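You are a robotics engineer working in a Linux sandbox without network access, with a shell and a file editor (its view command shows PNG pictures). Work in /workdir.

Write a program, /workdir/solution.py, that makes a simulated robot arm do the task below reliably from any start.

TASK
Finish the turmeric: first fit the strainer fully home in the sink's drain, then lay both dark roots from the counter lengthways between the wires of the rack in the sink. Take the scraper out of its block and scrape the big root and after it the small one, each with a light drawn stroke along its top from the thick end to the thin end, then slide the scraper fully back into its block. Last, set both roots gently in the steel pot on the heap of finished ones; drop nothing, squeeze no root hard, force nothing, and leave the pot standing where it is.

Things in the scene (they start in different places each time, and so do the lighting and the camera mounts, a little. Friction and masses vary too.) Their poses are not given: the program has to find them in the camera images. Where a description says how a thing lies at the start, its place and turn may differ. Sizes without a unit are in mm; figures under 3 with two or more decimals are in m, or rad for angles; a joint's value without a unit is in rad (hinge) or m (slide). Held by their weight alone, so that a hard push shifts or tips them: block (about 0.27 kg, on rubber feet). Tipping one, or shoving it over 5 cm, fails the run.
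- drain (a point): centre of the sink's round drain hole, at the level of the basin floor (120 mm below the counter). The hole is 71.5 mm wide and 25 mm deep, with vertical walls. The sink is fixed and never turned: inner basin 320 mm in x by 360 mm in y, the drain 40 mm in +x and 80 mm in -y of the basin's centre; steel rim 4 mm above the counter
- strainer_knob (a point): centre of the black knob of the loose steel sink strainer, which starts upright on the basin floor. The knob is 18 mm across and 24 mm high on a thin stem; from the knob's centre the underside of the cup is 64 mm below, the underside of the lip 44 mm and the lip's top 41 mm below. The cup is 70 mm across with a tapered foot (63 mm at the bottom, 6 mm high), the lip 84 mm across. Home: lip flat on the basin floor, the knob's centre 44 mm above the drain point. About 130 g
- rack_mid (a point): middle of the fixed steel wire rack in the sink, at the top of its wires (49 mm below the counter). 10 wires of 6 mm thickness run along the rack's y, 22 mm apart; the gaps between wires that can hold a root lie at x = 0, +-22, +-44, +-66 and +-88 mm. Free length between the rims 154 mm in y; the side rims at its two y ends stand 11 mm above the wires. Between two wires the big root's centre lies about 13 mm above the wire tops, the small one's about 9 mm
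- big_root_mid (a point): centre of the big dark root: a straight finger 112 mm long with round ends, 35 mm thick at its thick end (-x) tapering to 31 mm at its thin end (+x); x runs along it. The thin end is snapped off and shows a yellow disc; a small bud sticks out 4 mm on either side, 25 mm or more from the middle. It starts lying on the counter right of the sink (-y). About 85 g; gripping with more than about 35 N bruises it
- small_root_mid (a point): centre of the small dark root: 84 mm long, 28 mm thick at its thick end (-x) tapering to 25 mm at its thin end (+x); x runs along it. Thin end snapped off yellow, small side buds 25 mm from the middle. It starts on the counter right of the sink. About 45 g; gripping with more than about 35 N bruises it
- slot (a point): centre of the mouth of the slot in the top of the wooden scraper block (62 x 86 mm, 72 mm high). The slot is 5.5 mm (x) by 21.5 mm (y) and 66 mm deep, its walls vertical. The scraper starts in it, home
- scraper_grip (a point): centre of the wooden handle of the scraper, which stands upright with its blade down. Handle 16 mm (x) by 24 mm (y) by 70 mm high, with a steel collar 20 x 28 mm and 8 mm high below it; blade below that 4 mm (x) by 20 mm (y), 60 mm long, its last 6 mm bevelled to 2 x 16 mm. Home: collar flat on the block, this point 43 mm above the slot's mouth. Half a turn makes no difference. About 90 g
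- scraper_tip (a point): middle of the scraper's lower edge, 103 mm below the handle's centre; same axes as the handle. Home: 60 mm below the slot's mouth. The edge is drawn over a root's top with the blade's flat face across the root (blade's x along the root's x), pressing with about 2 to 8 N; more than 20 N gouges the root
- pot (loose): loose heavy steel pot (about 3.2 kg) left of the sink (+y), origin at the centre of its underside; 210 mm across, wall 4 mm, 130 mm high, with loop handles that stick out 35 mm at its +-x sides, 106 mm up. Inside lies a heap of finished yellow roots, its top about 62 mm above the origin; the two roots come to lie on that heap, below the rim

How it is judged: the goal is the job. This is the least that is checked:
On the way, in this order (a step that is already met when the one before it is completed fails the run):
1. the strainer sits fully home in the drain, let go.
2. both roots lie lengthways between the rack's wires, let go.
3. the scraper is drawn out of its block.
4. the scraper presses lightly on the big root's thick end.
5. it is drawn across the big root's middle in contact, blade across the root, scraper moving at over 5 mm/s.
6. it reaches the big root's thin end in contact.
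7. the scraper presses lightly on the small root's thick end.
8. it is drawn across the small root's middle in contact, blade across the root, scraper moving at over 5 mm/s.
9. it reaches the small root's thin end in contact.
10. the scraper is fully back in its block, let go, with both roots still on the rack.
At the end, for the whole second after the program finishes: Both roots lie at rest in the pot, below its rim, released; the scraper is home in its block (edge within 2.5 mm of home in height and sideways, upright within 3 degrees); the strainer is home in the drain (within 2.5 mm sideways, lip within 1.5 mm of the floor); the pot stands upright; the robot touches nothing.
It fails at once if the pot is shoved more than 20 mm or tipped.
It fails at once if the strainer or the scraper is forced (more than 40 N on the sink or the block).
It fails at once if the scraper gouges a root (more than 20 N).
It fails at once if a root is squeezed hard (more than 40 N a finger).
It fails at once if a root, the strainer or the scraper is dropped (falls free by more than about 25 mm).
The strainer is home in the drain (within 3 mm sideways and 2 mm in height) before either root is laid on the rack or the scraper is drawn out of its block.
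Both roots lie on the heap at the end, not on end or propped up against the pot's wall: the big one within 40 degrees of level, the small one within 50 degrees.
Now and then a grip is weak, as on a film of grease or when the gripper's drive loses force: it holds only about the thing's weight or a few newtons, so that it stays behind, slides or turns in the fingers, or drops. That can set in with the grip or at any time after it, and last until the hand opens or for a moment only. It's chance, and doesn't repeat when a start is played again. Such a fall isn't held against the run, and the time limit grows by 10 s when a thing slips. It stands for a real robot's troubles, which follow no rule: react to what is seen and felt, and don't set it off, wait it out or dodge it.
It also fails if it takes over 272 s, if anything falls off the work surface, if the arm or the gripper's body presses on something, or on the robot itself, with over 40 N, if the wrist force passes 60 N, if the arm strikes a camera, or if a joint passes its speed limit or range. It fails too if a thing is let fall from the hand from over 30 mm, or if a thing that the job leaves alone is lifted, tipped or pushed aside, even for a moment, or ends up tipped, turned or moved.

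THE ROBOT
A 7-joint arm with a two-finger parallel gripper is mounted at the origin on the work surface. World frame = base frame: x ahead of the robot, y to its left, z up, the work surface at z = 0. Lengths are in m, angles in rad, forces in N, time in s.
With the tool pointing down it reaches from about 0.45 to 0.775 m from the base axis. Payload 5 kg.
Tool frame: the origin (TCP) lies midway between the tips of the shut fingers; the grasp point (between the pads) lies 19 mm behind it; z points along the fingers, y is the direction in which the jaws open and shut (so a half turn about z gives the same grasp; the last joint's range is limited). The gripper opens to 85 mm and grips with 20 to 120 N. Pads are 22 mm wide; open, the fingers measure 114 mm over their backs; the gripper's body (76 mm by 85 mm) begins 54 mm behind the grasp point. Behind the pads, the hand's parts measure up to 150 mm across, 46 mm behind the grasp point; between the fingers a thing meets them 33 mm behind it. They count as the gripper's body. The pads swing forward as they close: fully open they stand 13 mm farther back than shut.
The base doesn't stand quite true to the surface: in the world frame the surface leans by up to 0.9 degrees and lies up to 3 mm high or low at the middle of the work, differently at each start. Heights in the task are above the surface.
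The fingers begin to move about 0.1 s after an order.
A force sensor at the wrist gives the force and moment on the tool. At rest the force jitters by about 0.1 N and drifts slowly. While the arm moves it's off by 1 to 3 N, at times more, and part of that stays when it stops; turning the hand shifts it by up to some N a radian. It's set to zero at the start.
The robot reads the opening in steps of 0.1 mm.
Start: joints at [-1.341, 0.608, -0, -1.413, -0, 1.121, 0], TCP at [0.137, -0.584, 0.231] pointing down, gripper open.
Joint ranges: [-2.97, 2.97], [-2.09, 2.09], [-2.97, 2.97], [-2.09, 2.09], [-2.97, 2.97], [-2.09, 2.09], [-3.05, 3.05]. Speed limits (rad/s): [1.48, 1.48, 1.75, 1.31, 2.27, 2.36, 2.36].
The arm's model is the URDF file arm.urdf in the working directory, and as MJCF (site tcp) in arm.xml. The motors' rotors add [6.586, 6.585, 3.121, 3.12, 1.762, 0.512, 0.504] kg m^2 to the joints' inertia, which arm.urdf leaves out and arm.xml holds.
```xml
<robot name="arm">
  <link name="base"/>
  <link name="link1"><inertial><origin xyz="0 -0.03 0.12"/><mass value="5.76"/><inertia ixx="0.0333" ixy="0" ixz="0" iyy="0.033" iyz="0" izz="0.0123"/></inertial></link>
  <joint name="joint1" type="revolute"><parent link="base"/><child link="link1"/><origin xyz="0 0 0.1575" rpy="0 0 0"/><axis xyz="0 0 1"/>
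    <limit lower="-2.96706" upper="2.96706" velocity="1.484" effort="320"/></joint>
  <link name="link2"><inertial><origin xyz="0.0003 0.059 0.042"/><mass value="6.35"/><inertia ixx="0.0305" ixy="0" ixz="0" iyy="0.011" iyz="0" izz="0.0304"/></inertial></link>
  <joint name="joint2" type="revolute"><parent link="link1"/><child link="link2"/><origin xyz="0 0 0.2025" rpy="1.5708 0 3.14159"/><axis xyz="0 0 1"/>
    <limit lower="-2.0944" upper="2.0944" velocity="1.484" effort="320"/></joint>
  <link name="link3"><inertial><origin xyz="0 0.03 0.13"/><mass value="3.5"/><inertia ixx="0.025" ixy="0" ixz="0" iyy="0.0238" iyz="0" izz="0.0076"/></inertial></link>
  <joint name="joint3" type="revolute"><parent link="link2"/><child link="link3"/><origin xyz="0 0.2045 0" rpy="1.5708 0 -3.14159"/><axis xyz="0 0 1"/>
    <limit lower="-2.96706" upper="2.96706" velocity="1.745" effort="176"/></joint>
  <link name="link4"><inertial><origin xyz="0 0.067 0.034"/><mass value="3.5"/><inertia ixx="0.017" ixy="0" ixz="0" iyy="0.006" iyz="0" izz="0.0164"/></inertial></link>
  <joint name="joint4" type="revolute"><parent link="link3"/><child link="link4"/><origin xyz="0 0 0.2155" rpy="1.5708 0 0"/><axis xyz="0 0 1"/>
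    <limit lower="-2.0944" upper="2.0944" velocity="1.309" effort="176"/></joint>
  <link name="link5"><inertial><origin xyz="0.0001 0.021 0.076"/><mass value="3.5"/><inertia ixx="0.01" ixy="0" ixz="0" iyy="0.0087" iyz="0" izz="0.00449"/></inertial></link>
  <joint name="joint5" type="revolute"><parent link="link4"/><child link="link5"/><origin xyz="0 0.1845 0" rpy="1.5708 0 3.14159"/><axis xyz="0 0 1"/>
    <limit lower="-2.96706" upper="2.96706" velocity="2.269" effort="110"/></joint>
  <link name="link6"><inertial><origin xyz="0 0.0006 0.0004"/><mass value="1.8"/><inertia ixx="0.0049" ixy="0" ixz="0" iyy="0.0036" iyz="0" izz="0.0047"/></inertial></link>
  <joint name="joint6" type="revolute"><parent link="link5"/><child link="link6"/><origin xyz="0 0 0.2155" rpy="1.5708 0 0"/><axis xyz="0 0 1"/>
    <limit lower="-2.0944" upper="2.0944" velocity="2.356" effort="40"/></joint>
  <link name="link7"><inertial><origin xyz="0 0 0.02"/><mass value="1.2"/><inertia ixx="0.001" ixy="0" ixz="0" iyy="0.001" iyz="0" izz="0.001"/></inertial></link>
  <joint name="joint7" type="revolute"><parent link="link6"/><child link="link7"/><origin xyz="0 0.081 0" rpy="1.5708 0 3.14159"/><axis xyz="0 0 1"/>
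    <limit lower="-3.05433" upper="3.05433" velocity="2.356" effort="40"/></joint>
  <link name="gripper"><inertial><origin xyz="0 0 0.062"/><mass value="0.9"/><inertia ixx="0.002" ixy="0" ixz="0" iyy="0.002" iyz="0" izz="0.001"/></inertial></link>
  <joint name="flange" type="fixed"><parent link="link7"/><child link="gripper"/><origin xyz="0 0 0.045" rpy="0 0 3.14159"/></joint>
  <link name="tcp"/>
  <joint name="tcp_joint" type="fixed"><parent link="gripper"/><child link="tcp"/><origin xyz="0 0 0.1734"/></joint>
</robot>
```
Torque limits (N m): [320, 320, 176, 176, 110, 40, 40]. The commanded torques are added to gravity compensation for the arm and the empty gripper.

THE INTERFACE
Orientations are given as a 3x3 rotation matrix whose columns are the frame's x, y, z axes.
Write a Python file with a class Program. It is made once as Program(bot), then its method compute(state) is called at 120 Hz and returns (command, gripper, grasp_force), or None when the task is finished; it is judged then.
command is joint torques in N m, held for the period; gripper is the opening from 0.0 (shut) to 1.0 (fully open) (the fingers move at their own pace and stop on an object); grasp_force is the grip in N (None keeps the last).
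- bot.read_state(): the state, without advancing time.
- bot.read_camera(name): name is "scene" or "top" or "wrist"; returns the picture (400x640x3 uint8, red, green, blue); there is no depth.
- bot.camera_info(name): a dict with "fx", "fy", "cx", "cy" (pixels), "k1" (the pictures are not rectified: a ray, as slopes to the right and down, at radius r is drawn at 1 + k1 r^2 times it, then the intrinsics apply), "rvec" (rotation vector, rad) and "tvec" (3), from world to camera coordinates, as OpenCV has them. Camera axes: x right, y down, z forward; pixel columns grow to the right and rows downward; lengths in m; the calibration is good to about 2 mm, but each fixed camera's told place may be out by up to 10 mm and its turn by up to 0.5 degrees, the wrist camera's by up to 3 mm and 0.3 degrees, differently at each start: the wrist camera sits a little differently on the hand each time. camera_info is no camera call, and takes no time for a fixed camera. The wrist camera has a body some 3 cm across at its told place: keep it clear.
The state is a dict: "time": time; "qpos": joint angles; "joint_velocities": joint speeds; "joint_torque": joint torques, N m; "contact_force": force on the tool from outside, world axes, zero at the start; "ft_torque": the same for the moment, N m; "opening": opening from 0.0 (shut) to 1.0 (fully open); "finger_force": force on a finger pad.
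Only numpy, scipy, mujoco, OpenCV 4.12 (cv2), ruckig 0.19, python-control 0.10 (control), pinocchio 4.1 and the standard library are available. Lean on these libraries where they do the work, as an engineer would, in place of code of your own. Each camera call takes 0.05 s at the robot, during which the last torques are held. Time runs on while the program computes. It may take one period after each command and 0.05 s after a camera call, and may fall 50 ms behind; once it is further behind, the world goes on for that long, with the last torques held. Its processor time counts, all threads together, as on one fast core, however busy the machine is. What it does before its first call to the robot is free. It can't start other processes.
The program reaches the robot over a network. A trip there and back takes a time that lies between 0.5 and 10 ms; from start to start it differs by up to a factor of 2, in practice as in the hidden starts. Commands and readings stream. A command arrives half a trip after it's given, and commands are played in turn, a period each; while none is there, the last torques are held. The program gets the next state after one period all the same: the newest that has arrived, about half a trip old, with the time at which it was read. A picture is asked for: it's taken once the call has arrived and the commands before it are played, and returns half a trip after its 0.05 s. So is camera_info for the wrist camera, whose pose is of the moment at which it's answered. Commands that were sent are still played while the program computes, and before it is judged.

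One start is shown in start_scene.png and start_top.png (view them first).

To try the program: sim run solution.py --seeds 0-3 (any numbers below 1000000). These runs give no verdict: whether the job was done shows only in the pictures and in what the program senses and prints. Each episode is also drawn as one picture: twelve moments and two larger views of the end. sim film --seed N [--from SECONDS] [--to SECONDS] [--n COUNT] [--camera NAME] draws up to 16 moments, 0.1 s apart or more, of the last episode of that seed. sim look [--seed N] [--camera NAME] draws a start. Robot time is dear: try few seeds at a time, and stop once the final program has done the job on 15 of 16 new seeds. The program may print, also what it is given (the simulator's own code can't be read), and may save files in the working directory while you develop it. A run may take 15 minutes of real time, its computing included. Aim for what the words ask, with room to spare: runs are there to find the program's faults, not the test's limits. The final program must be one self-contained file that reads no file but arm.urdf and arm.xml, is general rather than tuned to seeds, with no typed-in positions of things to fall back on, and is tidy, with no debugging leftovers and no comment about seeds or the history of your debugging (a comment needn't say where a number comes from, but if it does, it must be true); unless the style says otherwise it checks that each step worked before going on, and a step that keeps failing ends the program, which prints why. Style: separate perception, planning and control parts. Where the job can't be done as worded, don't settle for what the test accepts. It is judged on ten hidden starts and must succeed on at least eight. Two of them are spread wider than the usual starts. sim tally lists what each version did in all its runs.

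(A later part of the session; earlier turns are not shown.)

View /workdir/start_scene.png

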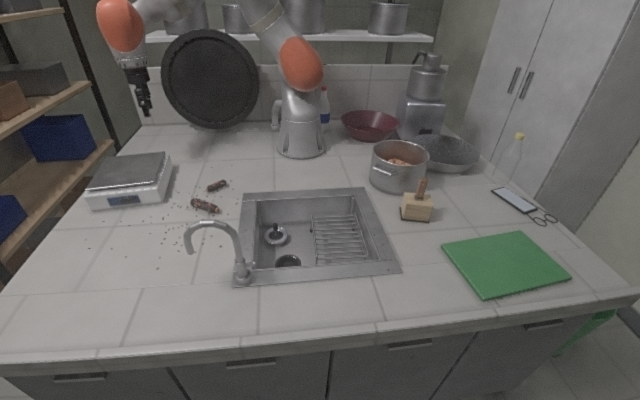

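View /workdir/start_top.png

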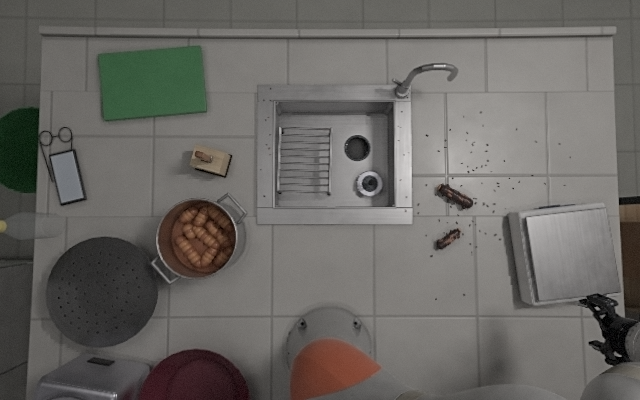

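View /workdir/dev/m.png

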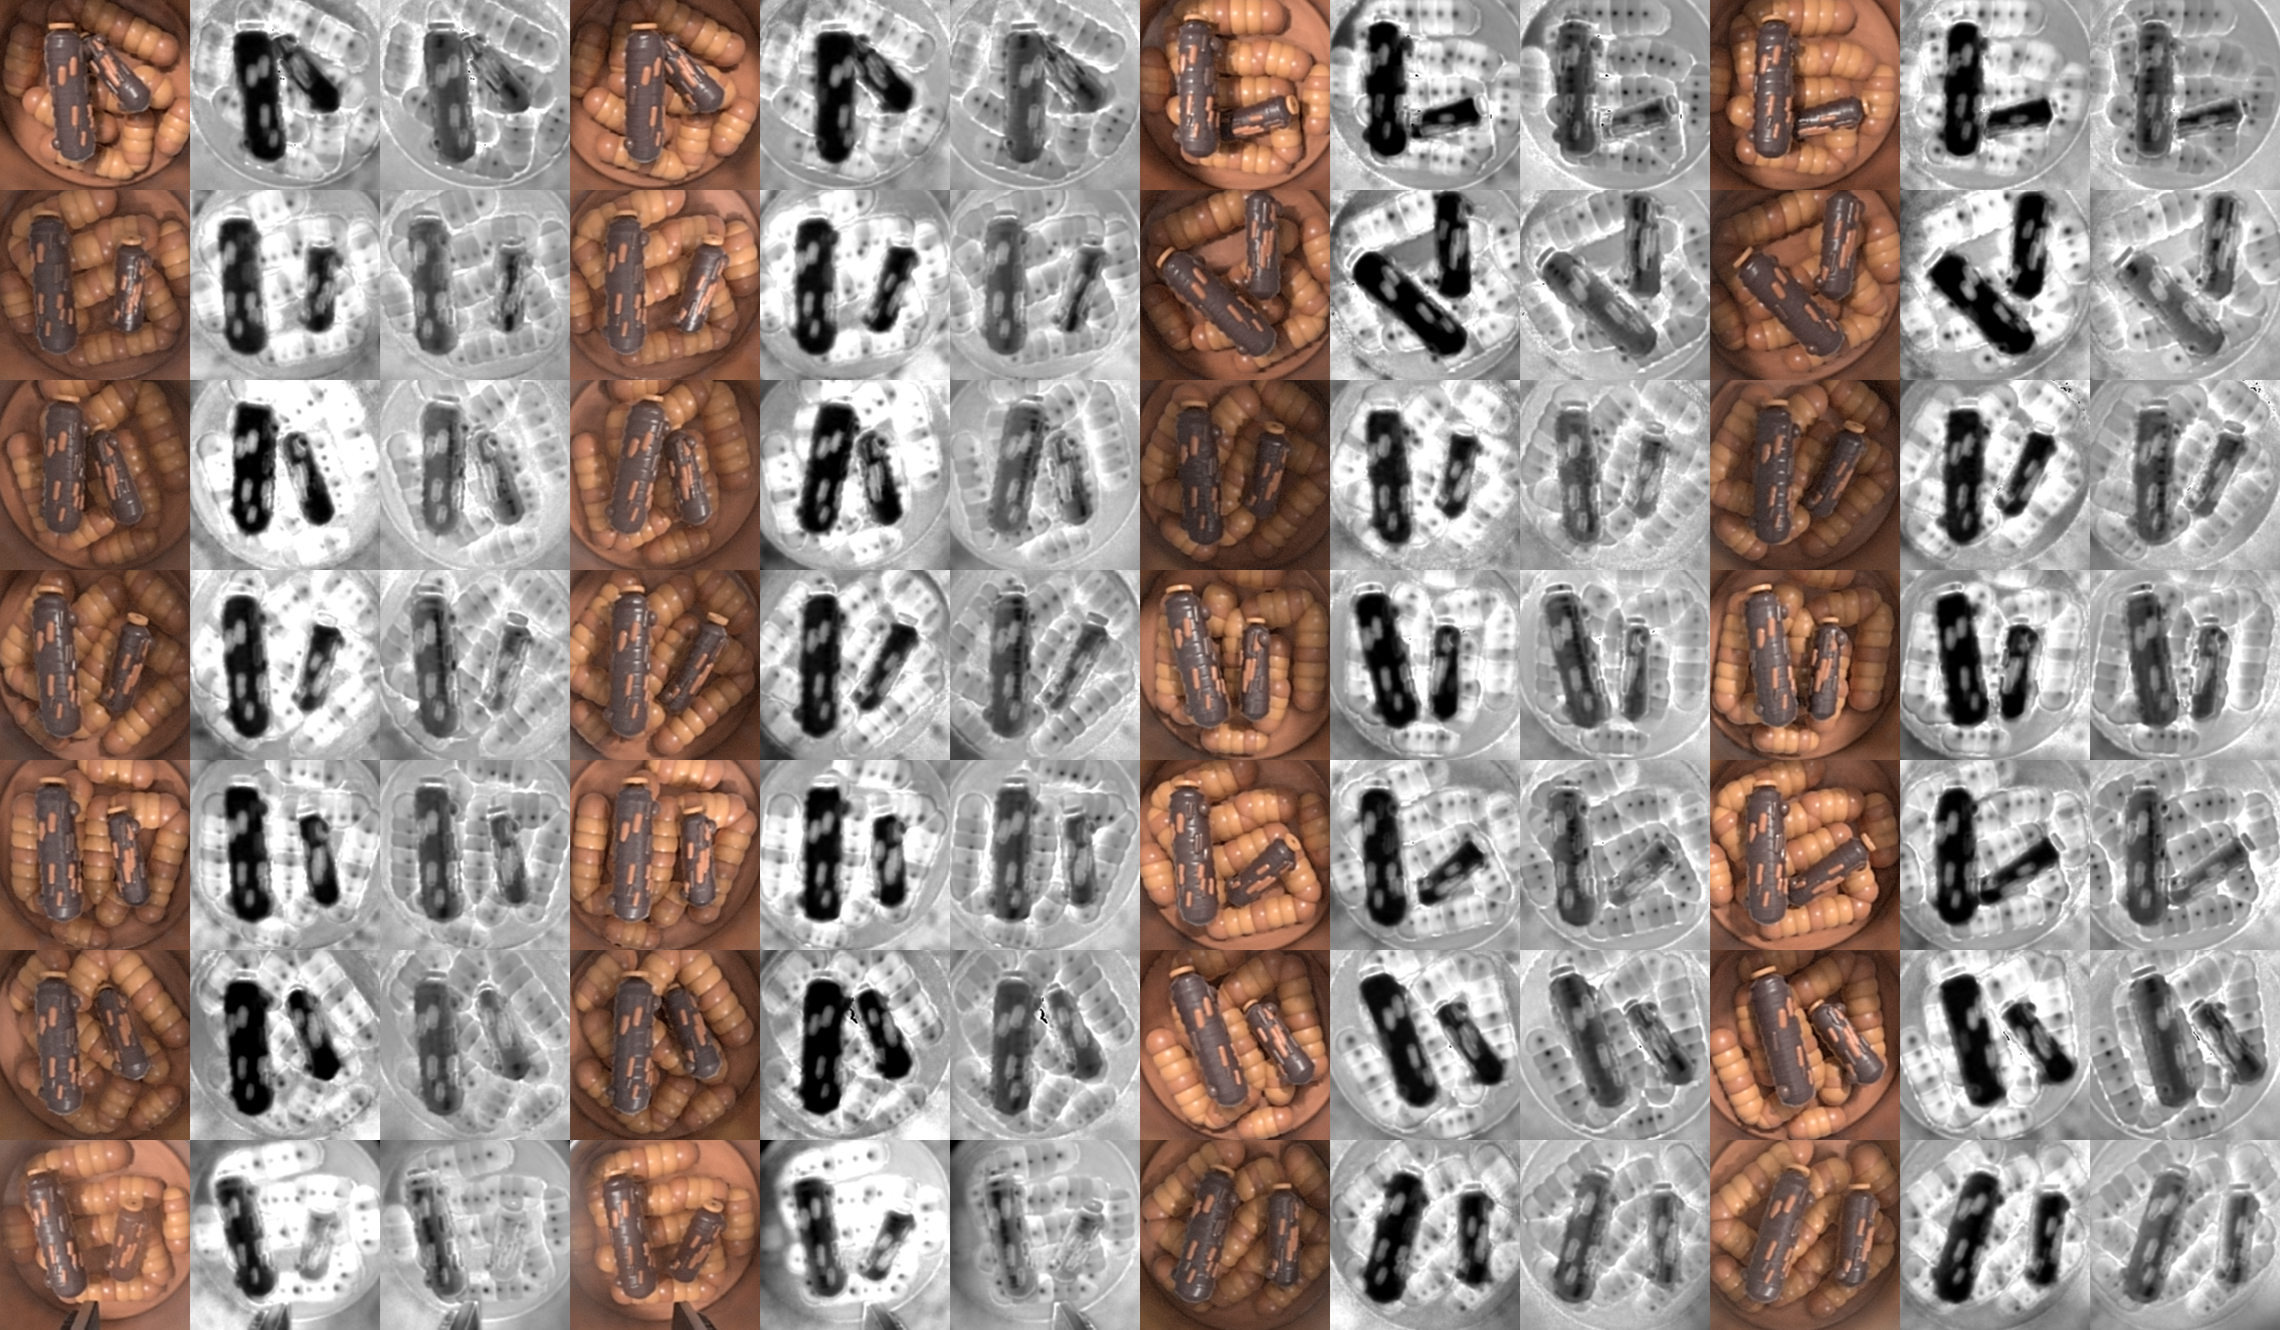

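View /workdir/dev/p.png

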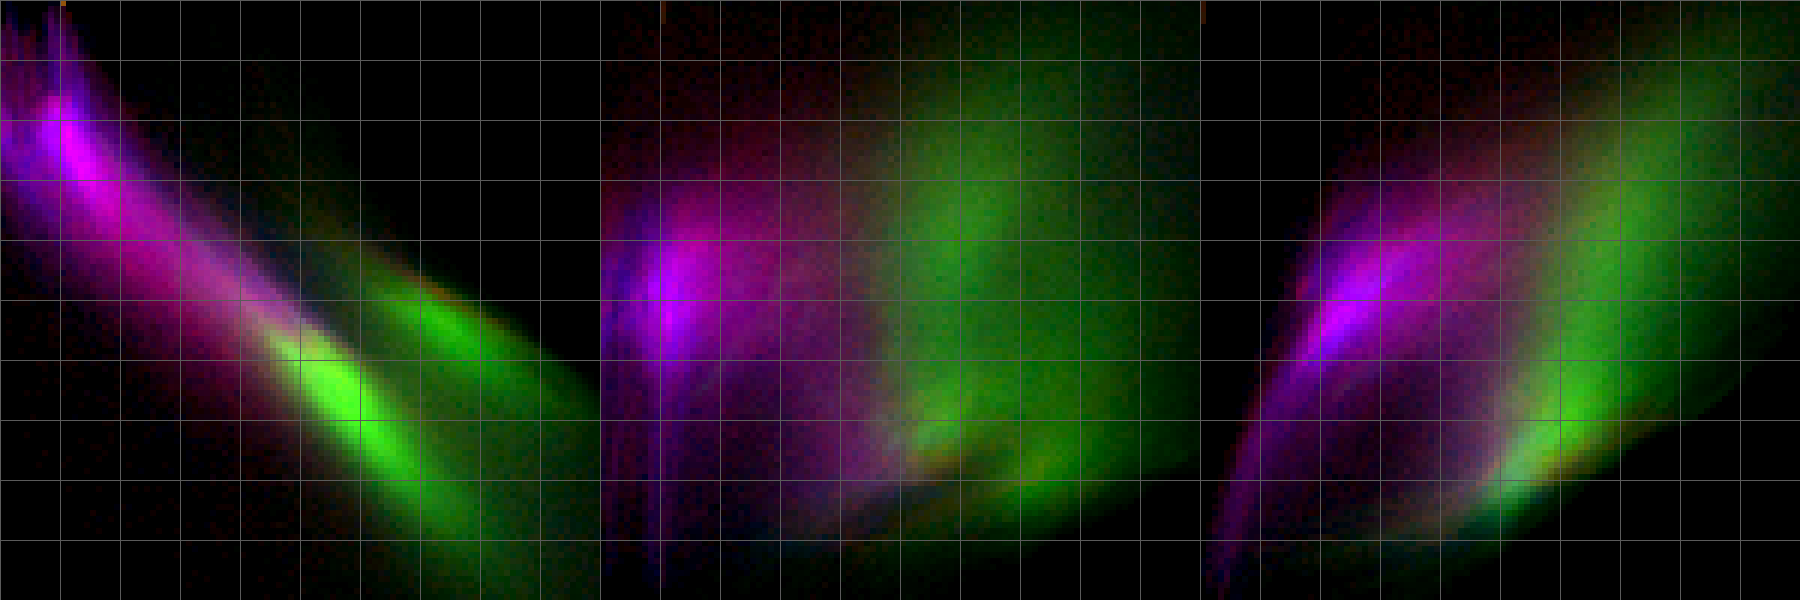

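```bash
cd /workdir && cat > dev/t10.py <<'E'
from pl import *
def chan(v,c0,c1,c2,b,k):
    st=v.red>.06
    y,r,s=v.yellow/np.median(v.yellow[st]),v.red/np.median(v.red[st]),v.shade-np.median(v.shade[st])
    d=np.float32(np.clip((c0+c1*r-y-c2*s)/b,0,1))
    return cv2.morphologyEx(d,cv2.MORPH_CLOSE,cv2.getStructuringElement(cv2.MORPH_ELLIPSE,(k,k)))
def spot(vs,root,around,others,pot):
    def ro(view,p):return ~sighted_through_pot(view,p,pot,-.004)|(level_distance(p,pot)>POT_INNER_RADIUS)|sighted_on_roots(view,p,others)
    sc,c,a=find_patch(vs,'dull',around,.1,(root.length-.006,2*root.radius),ro);return sc,root.at(c,a)
def ev(P):
    T=[];F=[]
    for s in S:
        vs=s['v'][:2]
        for v in vs:v.dull=chan(v,*P)
        mid=s['pot']-.058*UP
        big=s['roots'][0] if s['roots'] else spot(vs,BIG_ROOT,mid,[],s['pot'])[1]
        sc,r=spot(vs,SMALL_ROOT,mid,[big],s['pot'])
        (T if s['n']==2 else F).append(sc)
    return P,np.sort(T)[[0,1,2,4,15]].round(2),np.sort(F)[[-1,-2,-3,15]].round(2)
if __name__=='__main__':
  from multiprocessing import Pool
  Ps=[(.8,0,0,.24,19)]+[(round(t-c1,2),c1,c2,b,k) for t in(.85,1,1.15) for c1 in(0,.6,1,1.4) for c2 in(0,.3) for b in(.15,.3,.5) for k in (15,)]
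  R=Pool(4).map(ev,Ps);print(*R[0])
  for r in sorted(R,key=lambda r:r[2][:2].mean()-r[1][:2].mean())[:16]:print(*r)
E
time dev/py dev/t10.py
```

```text
(0.8, 0, 0, 0.24, 19) [0.51 0.6  0.64 0.66 0.8 ] [0.55 0.54 0.53 0.29]
(0.85, 0, 0, 0.5, 15) [0.41 0.53 0.57 0.59 0.73] [0.42 0.41 0.38 0.2 ]
(0.85, 0, 0.3, 0.5, 15) [0.46 0.55 0.58 0.61 0.74] [0.48 0.47 0.46 0.25]
(0.85, 0, 0, 0.3, 15) [0.51 0.6  0.63 0.65 0.79] [0.53 0.53 0.53 0.3 ]
(1, 0, 0, 0.5, 15) [0.53 0.63 0.64 0.66 0.77] [0.56 0.55 0.54 0.38]
(0.4, 0.6, 0, 0.5, 15) [0.35 0.56 0.57 0.6  0.71] [0.44 0.42 0.4  0.32]
(0.25, 0.6, 0, 0.5, 15) [0.16 0.37 0.39 0.42 0.54] [0.26 0.23 0.2  0.12]
(0.8, 0, 0, 0.24, 19) [0.51 0.6  0.64 0.66 0.8 ] [0.55 0.54 0.53 0.29]
(-0.15, 1, 0, 0.5, 15) [0.1  0.23 0.23 0.25 0.32] [0.17 0.16 0.16 0.09]
(0.85, 0, 0.3, 0.3, 15) [0.6  0.62 0.62 0.66 0.79] [0.62 0.6  0.6  0.38]
(0.25, 0.6, 0, 0.3, 15) [0.26 0.53 0.55 0.59 0.71] [0.41 0.39 0.34 0.19]
(1, 0, 0.3, 0.5, 15) [0.61 0.63 0.64 0.67 0.78] [0.63 0.62 0.62 0.44]
(-0.15, 1, 0, 0.3, 15) [0.16 0.37 0.38 0.42 0.52] [0.28 0.27 0.26 0.15]
(0.25, 0.6, 0.3, 0.5, 15) [0.2  0.43 0.46 0.47 0.58] [0.37 0.32 0.31 0.2 ]
(0.25, 0.6, 0, 0.15, 15) [0.43 0.61 0.61 0.66 0.78] [0.57 0.56 0.53 0.34]
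(0, 1, 0, 0.5, 15) [0.25 0.45 0.45 0.47 0.52] [0.41 0.4  0.38 0.3 ]
(1.15, 0, 0, 0.5, 15) [0.62 0.65 0.65 0.68 0.73] [0.7  0.68 0.66 0.57]

real	0m42.525s
user	2m26.398s
sys	0m6.625s
```

```bash
cd /workdir && dev/py - <<'E'
from t10 import *
_fo=fit_outlines;Q=[0]
def fo(m,*a,**k):
    x,q=_fo(m,*a,**k);Q[0]=q;return x,q
lib.fit_outlines=fo
R=[]
for s in S:
    vs=s['v'][:2]
    for v in vs:v.dull=chan(v,.95,0,0,.5,15)
    mid=s['pot']-.058*UP
    big=s['roots'][0] if s['roots'] else spot(vs,BIG_ROOT,mid,[],s['pot'])[1]
    sc,r=spot(vs,SMALL_ROOT,mid,[big],s['pot']);f=fit_root(vs,r,'dull');R.append((s['n'],sc,Q[0],r,f,s))
ims=[]
for n in(1,2):
    X=sorted([r for r in R if r[0]==n],key=lambda r:r[1]*(2*n-3))
    print([(r[5]['id'],round(float(r[1]),2),round(float(r[2]),2),int(1e3*level_distance(r[3].spine(2),r[5]['pot']).max())) for r in X])
    for _,sc,q,r,f,s in X[:6]:
        for v in s['v'][:2]:
            for p in root_outline(v,f or r).uv:cv2.circle(v.draw,tuple(np.int32(p)),1,(0,255,0),-1)
            ims+=[crop(v,s,v.draw,130),crop(v,s,grey(v.dull),130)]
grid(ims,8)
E
```

View /workdir/dev/m.png

```text
[('3768', 0.51, 0.32, 94), ('8890', 0.5, 0.14, 93), ('5066', 0.5, 0.18, 89), ('4747', 0.49, 0.23, 92), ('4061', 0.48, 0.34, 94), ('5560', 0.48, 0.36, 88), ('9303', 0.43, 0.35, 94), ('5298', 0.43, 0.23, 95), ('2297', 0.41, 0.48, 84), ('2574', 0.4, 0.2, 94), ('9113', 0.39, 0.45, 82), ('588', 0.38, 0.26, 92), ('5490', 0.38, 0.31, 91), ('2503', 0.38, 0.14, 96), ('9664', 0.37, 0.18, 88), ('3036', 0.36, 0.12, 90), ('509', 0.34, 0.26, 79), ('7331', 0.33, 0.22, 91), ('5205', 0.31, 0.18, 95), ('229', 0.31, 0.13, 92), ('3871', 0.31, 0.24, 92), ('2258', 0.29, 0.32, 91), ('5775', 0.29, 0.14, 91), ('9308', 0.27, 0.12, 93), ('3840', 0.26, 0.26, 92), ('109', 0.25, 0.35, 93), ('7750', 0.24, 0.17, 91), ('1243', 0.24, 0.22, 96), ('9437', 0.24, 0.16, 88), ('7750', 0.23, 0.21, 85), ('1798', 0.22, 0.09, 90), ('3349', 0.22, 0.03, 89), ('673', 0.22, 0.3, 89), ('8765', 0.22, 0.12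, 90)]
[('8890', 0.49, 0.16, 93), ('4061', 0.6, 0.64, 42), ('1243', 0.63, 0.67, 51), ('5298', 0.63, 0.58, 39), ('3840', 0.64, 0.8, 39), ('229', 0.65, 0.79, 40), ('9303', 0.67, 0.68, 45), ('3349', 0.68, 0.81, 44), ('1798', 0.69, 0.68, 42), ('8765', 0.69, 0.81, 40), ('5490', 0.7, 0.83, 42), ('588', 0.75, 0.7, 56), ('109', 0.75, 0.62, 39), ('5205', 0.76, 0.82, 49), ('9664', 0.76, 0.78, 52), ('3871', 0.77, 0.83, 57), ('9113', 0.77, 0.69, 59), ('7331', 0.77, 0.85, 42), ('9308', 0.78, 0.74, 39), ('5066', 0.79, 0.61, 37), ('2574', 0.79, 0.64, 40), ('5775', 0.79, 0.7, 37), ('9437', 0.79, 0.85, 64), ('3036', 0.79, 0.82, 88), ('2297', 0.8, 0.71, 60), ('509', 0.82, 0.75, 43), ('4747', 0.83, 0.83, 53), ('2503', 0.85, 0.84, 43), ('5560', 0.85, 0.84, 46), ('673', 0.86, 0.84, 42), ('3768', 0.86, 0.77, 58), ('2258', 0.88, 0.82, 62)]
```

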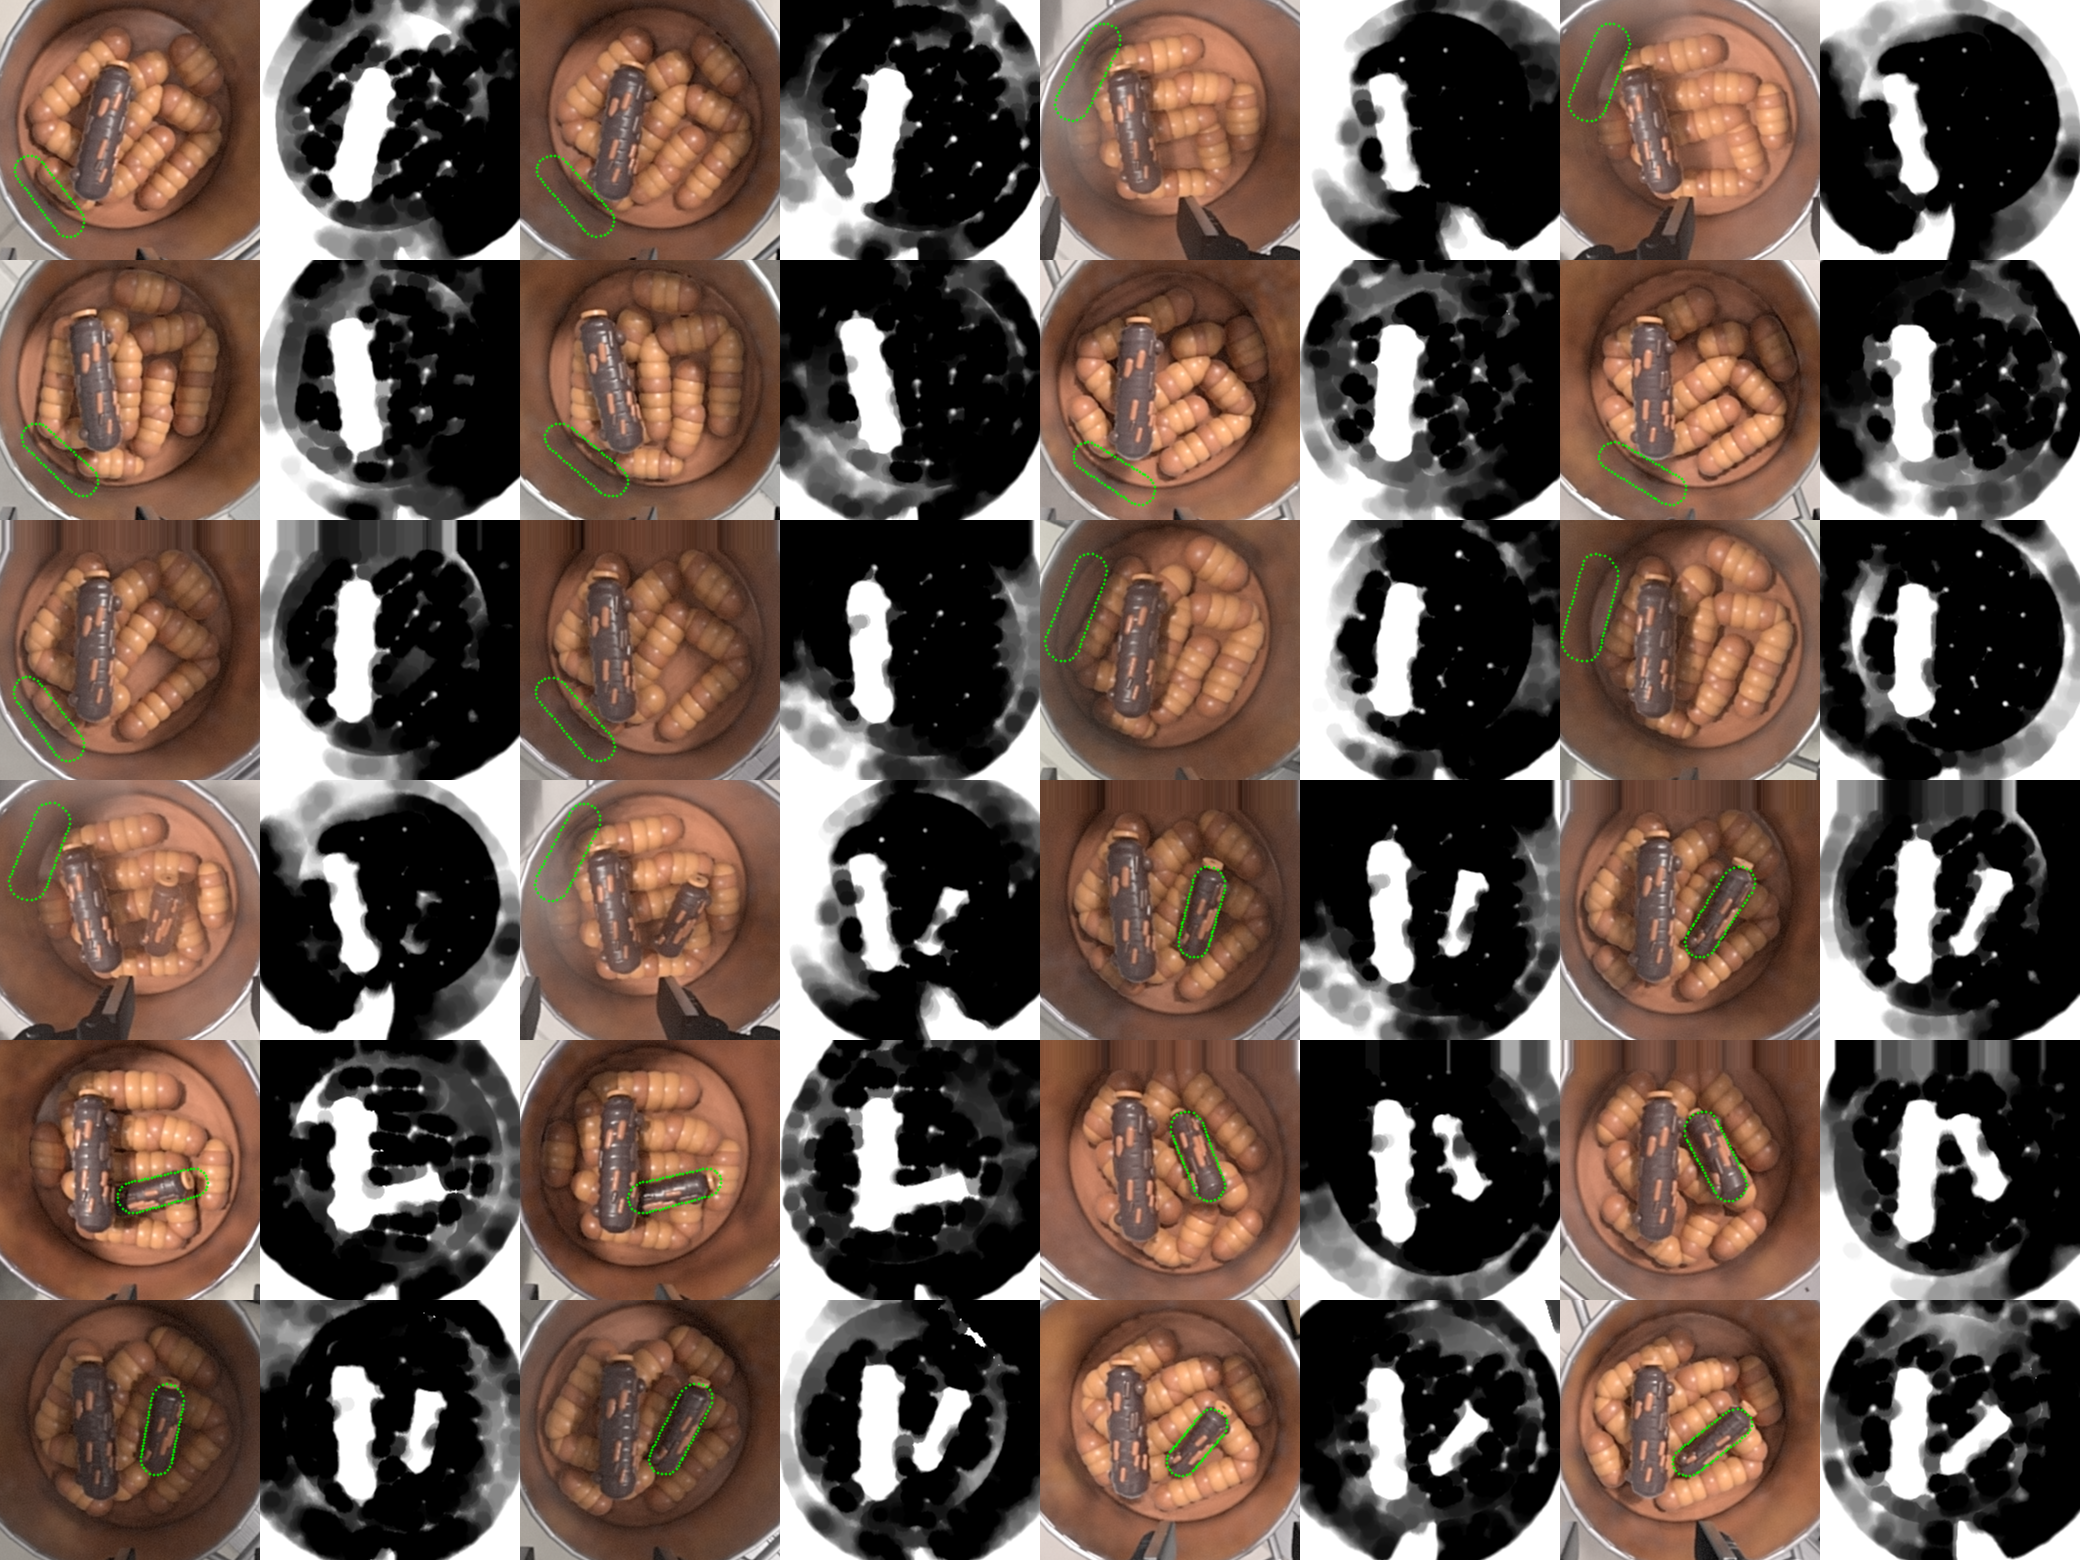

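```bash
cd /workdir && cat > dev/t11.py <<'E'
from pl import *
def chan(v,c0,c1,b,k):
    st=v.red>.06
    y,r=v.yellow/np.percentile(v.yellow[st],90),v.red/np.percentile(v.red[st],90)
    d=np.float32(np.clip((c0+c1*r-y)/b,0,1))
    return cv2.morphologyEx(d,cv2.MORPH_CLOSE,cv2.getStructuringElement(cv2.MORPH_ELLIPSE,(k,k)))
def spot(vs,root,around,others,pot,R):
    def ro(view,p):return ~sighted_through_pot(view,p,pot,-.004)|(level_distance(p,pot)>R)|sighted_on_roots(view,p,others)
    sc,c,a=find_patch(vs,'dull',around,.1,(root.length-.006,2*root.radius),ro);return sc,root.at(c,a)
_fo=fit_outlines;Q=[0]
def fo(m,*a,**k):
    x,q=_fo(m,*a,**k);Q[0]=q;return x,q
lib.fit_outlines=fo
def ev(P):
    T=[];F=[];W=[];TQ=[];WQ=[]
    for s in S:
        vs=s['v'][:2]
        for v in vs:v.dull=chan(v,*P)
        mid=s['pot']-.058*UP
        big=s['roots'][0] if s['roots'] else spot(vs,BIG_ROOT,mid,[],s['pot'],.1)[1]
        sc,r=spot(vs,SMALL_ROOT,mid,[big],s['pot'],.075)
        if s['n']==2:
            if s['id']!='3036':T.append(sc);fit_root(vs,r,'dull');TQ.append(Q[0])
        else:
            F.append(sc);sc,r=spot(vs,SMALL_ROOT,mid,[big],s['pot'],.101);W.append(sc);fit_root(vs,r,'dull');WQ.append(Q[0])
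    f=lambda a,i:np.sort(a)[i].round(2)
    return P,f(T,[0,1,2,15]),f(TQ,[0,1,2,15]),f(F,[-1,-2,15]),f(W,[-1,-2,15]),f(WQ,[-1,-2,-3])
if __name__=='__main__':
  from multiprocessing import Pool
  for r in Pool(4).map(ev,[(round(t-c1,2),c1,b,19) for t in(.7,.8,.9,1.0) for c1 in(0,.6) for b in(.25,.4,.6)]):print(*r)
E
time dev/py dev/t11.py
```

```text
(0.7, 0, 0.25, 19) [0.47 0.68 0.7  0.8 ] [0.24 0.38 0.49 0.7 ] [0.5  0.37 0.21] [0.7  0.66 0.47] [0.48 0.36 0.35]
(0.7, 0, 0.4, 19) [0.35 0.63 0.63 0.78] [0.44 0.54 0.55 0.73] [0.37 0.24 0.13] [0.55 0.54 0.3 ] [0.48 0.42 0.42]
(0.7, 0, 0.6, 19) [0.25 0.5  0.51 0.69] [0.47 0.53 0.57 0.74] [0.26 0.16 0.09] [0.41 0.39 0.2 ] [0.46 0.43 0.35]
(0.1, 0.6, 0.25, 19) [0.12 0.42 0.43 0.63] [0.17 0.22 0.41 0.66] [0.12 0.11 0.01] [0.33 0.31 0.08] [0.45 0.43 0.39]
(0.1, 0.6, 0.4, 19) [0.08 0.27 0.27 0.42] [0.14 0.24 0.31 0.64] [0.07 0.07 0.01] [0.2  0.19 0.05] [0.5  0.46 0.38]
(0.1, 0.6, 0.6, 19) [0.05 0.18 0.18 0.28] [0.09 0.22 0.37 0.62] [0.05 0.05 0.  ] [0.14 0.13 0.03] [0.43 0.39 0.38]
(0.8, 0, 0.25, 19) [0.63 0.68 0.7  0.74] [0.32 0.38 0.39 0.59] [0.69 0.63 0.4 ] [0.76 0.73 0.65] [0.38 0.38 0.36]
(0.8, 0, 0.4, 19) [0.51 0.67 0.67 0.75] [0.49 0.54 0.57 0.73] [0.55 0.41 0.27] [0.66 0.64 0.47] [0.42 0.34 0.31]
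(0.8, 0, 0.6, 19) [0.37 0.57 0.6  0.72] [0.55 0.58 0.58 0.75] [0.39 0.27 0.18] [0.52 0.49 0.32] [0.44 0.41 0.35]
(0.2, 0.6, 0.25, 19) [0.31 0.6  0.61 0.77] [0.37 0.56 0.57 0.75] [0.35 0.34 0.12] [0.56 0.54 0.32] [0.56 0.53 0.43]
(0.2, 0.6, 0.4, 19) [0.2  0.45 0.46 0.61] [0.25 0.48 0.55 0.74] [0.22 0.21 0.07] [0.37 0.34 0.2 ] [0.5  0.46 0.43]
(0.2, 0.6, 0.6, 19) [0.13 0.3  0.31 0.41] [0.29 0.52 0.53 0.72] [0.15 0.14 0.05] [0.25 0.23 0.13] [0.5  0.44 0.41]
(0.9, 0, 0.25, 19) [0.62 0.63 0.63 0.68] [0.   0.12 0.12 0.26] [0.84 0.82 0.62] [0.76 0.76 0.7 ] [0.38 0.37 0.35]
(0.9, 0, 0.4, 19) [0.6  0.61 0.64 0.69] [0.44 0.44 0.49 0.62] [0.69 0.61 0.44] [0.72 0.71 0.62] [0.41 0.38 0.33]
(0.9, 0, 0.6, 19) [0.46 0.59 0.62 0.69] [0.5  0.54 0.54 0.74] [0.52 0.41 0.3 ] [0.61 0.59 0.43] [0.48 0.41 0.36]
(0.3, 0.6, 0.25, 19) [0.54 0.64 0.68 0.74] [0.45 0.46 0.51 0.71] [0.62 0.6  0.35] [0.75 0.74 0.59] [0.48 0.45 0.42]
(0.3, 0.6, 0.4, 19) [0.37 0.59 0.6  0.71] [0.5  0.51 0.56 0.77] [0.4  0.39 0.22] [0.55 0.54 0.38] [0.48 0.4  0.37]
(0.3, 0.6, 0.6, 19) [0.25 0.42 0.42 0.51] [0.37 0.6  0.6  0.76] [0.27 0.26 0.15] [0.36 0.36 0.25] [0.38 0.35 0.34]
(1.0, 0, 0.25, 19) [0.66 0.68 0.69 0.72] [0.   0.   0.01 0.09] [0.88 0.87 0.72] [0.75 0.74 0.71] [0.24 0.22 0.2 ]
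(1.0, 0, 0.4, 19) [0.59 0.59 0.6  0.64] [0.   0.08 0.11 0.26] [0.81 0.8  0.58] [0.75 0.74 0.67] [0.35 0.32 0.3 ]
(1.0, 0, 0.6, 19) [0.52 0.58 0.6  0.65] [0.46 0.55 0.56 0.71] [0.65 0.55 0.4 ] [0.67 0.66 0.53] [0.39 0.38 0.35]
(0.4, 0.6, 0.25, 19) [0.61 0.62 0.63 0.69] [0.16 0.21 0.21 0.5 ] [0.78 0.75 0.57] [0.8  0.77 0.74] [0.43 0.34 0.34]
(0.4, 0.6, 0.4, 19) [0.53 0.61 0.63 0.69] [0.52 0.59 0.59 0.75] [0.6  0.57 0.37] [0.69 0.68 0.55] [0.41 0.37 0.36]
(0.4, 0.6, 0.6, 19) [0.37 0.51 0.52 0.61] [0.53 0.59 0.6  0.77] [0.4  0.38 0.25] [0.48 0.47 0.37] [0.4  0.37 0.31]

real	0m45.675s
user	2m51.381s
sys	0m5.113s
```

```bash
cd /workdir && dev/py - <<'E'
from ed import *
sub(1,'''        heap = np.float32(max(np.median(stained) if stained.size else 0, 0.03))
        dull = np.clip((0.8 - self.yellow / heap) / 0.24, 0, 1)
''','''        heap = np.float32(max(np.percentile(stained, 90) if stained.size else 0, 0.04))
        dull = np.clip((0.8 - self.yellow / heap) / 0.6, 0, 1)
''')
sub(1,'''def spot_root(views, root, around, reach, others, pot, channel="warm"):
    """Score and rough pose of a root lying at the level of a point near it."""
''','''def spot_root(views, root, around, reach, others, pot, channel="warm", wall_margin=0.0):
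    """Score and rough pose of a root lying at the level of a point near it."""
''')
sub(1,'''            elsewhere = ~sighted_through_pot(view, points, pot, -0.004)
''','''            elsewhere = ~sighted_through_pot(view, points, pot, -0.004)
            elsewhere |= level_distance(points, pot) > POT_INNER_RADIUS - wall_margin
''')
sub(3,'''def level_distance(points, centre):
    return np.linalg.norm((points - centre)[..., :2], axis=-1)


''','')
sub(0,'''def wrap(angle):''','''def level_distance(points, centre):
    return np.linalg.norm((points - centre)[..., :2], axis=-1)


def wrap(angle):''')
sub(1,'''"""Pose of a root from two views above it, or None; the yellow disc tells the thin end."""''','''"""Quality of fit and pose of a root seen from above; the yellow disc tells the thin end."""''')
sub(1,'''    return found if quality > 0.45 else None
''','''    return quality, found


def locate_root(views, root, reach, others, pot, channel):
    """Pose of a root near its last known place, or None if it cannot be made out."""
    # Steam before the pot's wall is as dull as a root, so the heap gets a search of its own.
    spots = [spot_root(views, root, root.centre, reach, others, pot, channel, wall_margin)
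             for wall_margin in ((0.026, 0.0) if channel == "dull" else (0.0,))]
    score, rough = spots[0]
    if level_distance(spots[-1][1].centre, rough.centre) < 0.005:
        spots = spots[:1]
    quality, found = max((fit_root(views, spot, channel) for s, spot in spots if s > 0.3),
                         key=lambda fit: fit[0], default=(0, None))
    if quality > 0.45:
        return found
    # On the heap a root's outline may be half hidden; a clear patch shows that it lies there.
    return rough if channel == "dull" and score > 0.55 else None
''')
sub(3,'''    def root_channel(self, point):''','''    def on_heap(self, point):
        over_heap = point[2] - (self.pot[2] - POT_HEIGHT + HEAP_HEIGHT)
        return self.in_pot(point) and -0.03 < over_heap < 0.06

    def can_lie(self, root):
        """Whether a sighted root has anything to rest on."""
        if self.in_pot(root.centre):
            return self.on_heap(root.centre)
        return self.drain[2] < root.centre[2] < self.basin[2] + 0.045

    def root_channel(self, point):''')
block(3,'''    def fit_root_in(self''','''    def tell_roots_apart''','''    def fit_root_in(self, views, name, reach=0.1):
        scene = self.scene
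        root = scene.roots[name]
        others = [other for other in scene.other_roots(name) if other.name not in self.astray]
        found = locate_root(views, root, reach, others, scene.pot, scene.root_channel(root.centre))
        if found is None or not scene.can_lie(found):
            self.astray.add(name)
            raise StepFailed(f"the {name} is not to be seen where it was expected")
        self.astray.discard(name)
        scene.roots[name] = found
        return found

    def inspect_root(self, name):
        """Measure a root from close by."""
        root = self.scene.roots[name]
        yaw = self.hand.yaw_along(root.centre, root.axis)
        height = max(0.09, self.scene.basin[2] + 0.03 - root.centre[2])
        views = yield from self.hand.look_twice(root.centre, yaw, height)
        if not self.roots_told_apart:
            self.tell_roots_apart(views)
        return self.fit_root_in(views, name)

    def search_root(self, name):
        """Find and measure a root that fell, on whichever level it came to rest."""
        scene = self.scene
        root, others = scene.roots[name], scene.other_roots(name)
        levels = [(scene.basin[2] + z + root.radius, "warm")
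                  for z in (0, -RACK_DEPTH, -(RACK_DEPTH + BASIN_DEPTH) / 2, -BASIN_DEPTH)]
        levels.append((scene.pot[2] - POT_HEIGHT + HEAP_HEIGHT + 0.01, "dull"))
        for place in (np.r_[root.centre[:2], scene.basin[2]], scene.basin,
                      scene.basin - (0.08, 0.35, 0), scene.basin + (0, 0.35, 0),
                      scene.pot - POT_HEIGHT * UP):
            views = yield from self.hand.look_twice(place, heading(place) + 1.0, 0.19)
            best = {}
            for z, channel in levels:
                around = np.r_[place[:2], z]
                score, rough = spot_root(views, root, around, 0.27, others, scene.pot, channel)
                near = level_distance(rough.centre, scene.basin) < 0.6 or channel == "dull"
                if near and score > best.get(channel, (0.5,))[0]:
                    best[channel] = score, rough
                yield from self.arm.steady()
            for _, rough in sorted(best.values(), key=lambda spot: -spot[0]):
                scene.roots[name] = rough
                try:
                    return (yield from self.inspect_root(name))
                except StepFailed:
                    scene.roots[name] = root
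        raise StepFailed(f"the {name} is nowhere to be seen")

    def measure_root(self, name):
        lost = name in self.astray and not self.scene.on_heap(self.scene.roots[name].centre)
        return (yield from self.search_root(name) if lost else self.inspect_root(name))

''')
E
grep -n "def tell_roots_apart" -B8 -A3 src/3_plan.py; grep -n "fit_root(" src/*.py
dev/py - <<'E'
from pl import *
ims=[]
for s in S:
    vs=s['v'][:2];t=time.time()
    big=s['roots'][0] if s['roots'] else BIG_ROOT.at(s['pot']-.055*UP,EX)
    sm=SMALL_ROOT.at(np.r_[s['tcp'][:2],s['pot'][2]-.056],s['R'][:,0]) 
    b=locate_root(vs,big,.1,[sm] if s['n']==2 else [],s['pot'],'dull');R=[b]
    if s['n']==2:R.append(locate_root(vs,sm,.1,[b],s['pot'],'dull'))
    elif locate_root(vs,sm,.1,[b],s['pot'],'dull'):print('FALSE')
    print(s['id'],[r and (int((r.centre[2]-s['pot'][2]+.13)*1e3),int(np.degrees(np.arcsin(r.axis[2])))) for r in R],'%.2fs'%(time.time()-t),end='; ')
    if s['n']==2:
        for r in R:
            for p in root_outline(vs[1],r).uv:cv2.circle(vs[1].draw,tuple(np.int32(p)),0,(0,255,0),-1)
        ims.append(crop(vs[1],s,vs[1].draw,115))
grid(ims,8)
E
```

View /workdir/dev/m.png

```text
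404-                except StepFailed:
405-                    scene.roots[name] = root
406-        raise StepFailed(f"the {name} is nowhere to be seen")
407-
408-    def measure_root(self, name):
409-        lost = name in self.astray and not self.scene.on_heap(self.scene.roots[name].centre)
410-        return (yield from self.search_root(name) if lost else self.inspect_root(name))
411-
412:    def tell_roots_apart(self, views):
413-        """Confirm from close by that the root taken for the big one is the big one."""
414-        scene = self.scene
415-        big, small = scene.roots.values()
src/1_perc.py:469:def fit_root(views, root, channel="warm"):
src/1_perc.py:500:    quality, found = max((fit_root(views, spot, channel) for s, spot in spots if s > 0.3),
109 [(76, 8)] 0.17s; 109 [(76, 8), (59, 25)] 0.25s; 1243 [(74, -17)] 0.16s; 1243 [(74, -16), (60, 21)] 0.33s; 1798 [(75, 0)] 0.18s; 1798 [(74, -8), (67, 29)] 0.33s; 2258 [(76, 0)] 0.17s; 2258 [(78, 0), (73, 0)] 0.26s; 229 [(75, 0)] 0.18s; 229 [(75, 0), (59, -28)] 0.26s; 2297 [(76, 0)] 0.26s; 2297 [(77, 0), (58, -22)] 0.27s; 2503 [(76, 0)] 0.26s; 2503 [(78, 0), (73, 9)] 0.27s; 2574 [(72, 9)] 0.25s; 2574 [(71, 8), (64, -12)] 0.27s; 3036 [(74, 0)] 0.26s; 3036 [(74, 0), (70, 17)] 0.34s; 3349 [(73, 0)] 0.17s; 3349 [(73, 0), (66, -20)] 0.25s; 3768 [(72, -9)] 0.25s; 3768 [(71, -11), (70, 0)] 0.26s; 3840 [(75, 0)] 0.26s; 3840 [(72, 0), (63, 32)] 0.26s; 3871 [(75, 0)] 0.19s; 3871 [(73, 0), (60, -25)] 0.26s; 4061 [(74, 0)] 0.24s; 4061 [(74, 0), (61, 37)] 0.27s; 4747 [(75, 0)] 0.25s; 4747 [(75, 0), (70, 0)] 0.27s; 5066 [(73, 0)] 0.27s; 5066 [(74, 0), (69, 0)] 0.28s; 509 [(72, 8)] 0.19s; 509 [(72, 8), (71, 0)] 0.27s; 5205 [(76, 0)] 0.20s; 5205 [(76, 0), (66, 0)] 0.27s; 5298 [(76, 0)] 0.30s; 5298 [(76, 0), (61, 28)] 0.29s; 5490 [(74, 0)] 0.27s; 5490 [(74, 0), (60, 31)] 0.27s; 5560 [(71, 0)] 0.28s; 5560 [(73, 0), (70, 0)] 0.29s; 5775 [(76, 0)] 0.27s; 5775 [(75, 0), (64, -22)] 0.29s; 588 [(70, 0)] 0.29s; 588 [(70, 0), (59,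 -20)] 0.29s; 673 [(72, 0)] 0.20s; 673 [(72, 0), (69, 0)] 0.26s; 7331 [(73, 0)] 0.27s; 7331 [(74, 0), (62, 26)] 0.27s; 7750 [(72, -13)] 0.20s; 7750 [(71, -16)] 0.19s; 8765 [(75, 0)] 0.20s; 8765 [(75, 0), (68, -30)] 0.29s; 8890 [(76, 0)] 0.30s; 8890 [(76, 0), (70, 24)] 0.36s; FALSE
9113 [(77, 0)] 0.37s; 9113 [(82, 9), (72, 0)] 0.36s; 9303 [(74, 0)] 0.26s; 9303 [(76, 0), (63, 21)] 0.27s; 9308 [(76, 0)] 0.26s; 9308 [(77, 0), (65, -17)] 0.26s; 9437 [(74, 0)] 0.19s; 9437 [(74, 0), (70, 9)] 0.27s; 9664 [(71, -8)] 0.16s; 9664 [(70, -10), (70, 16)] 0.24s;
```

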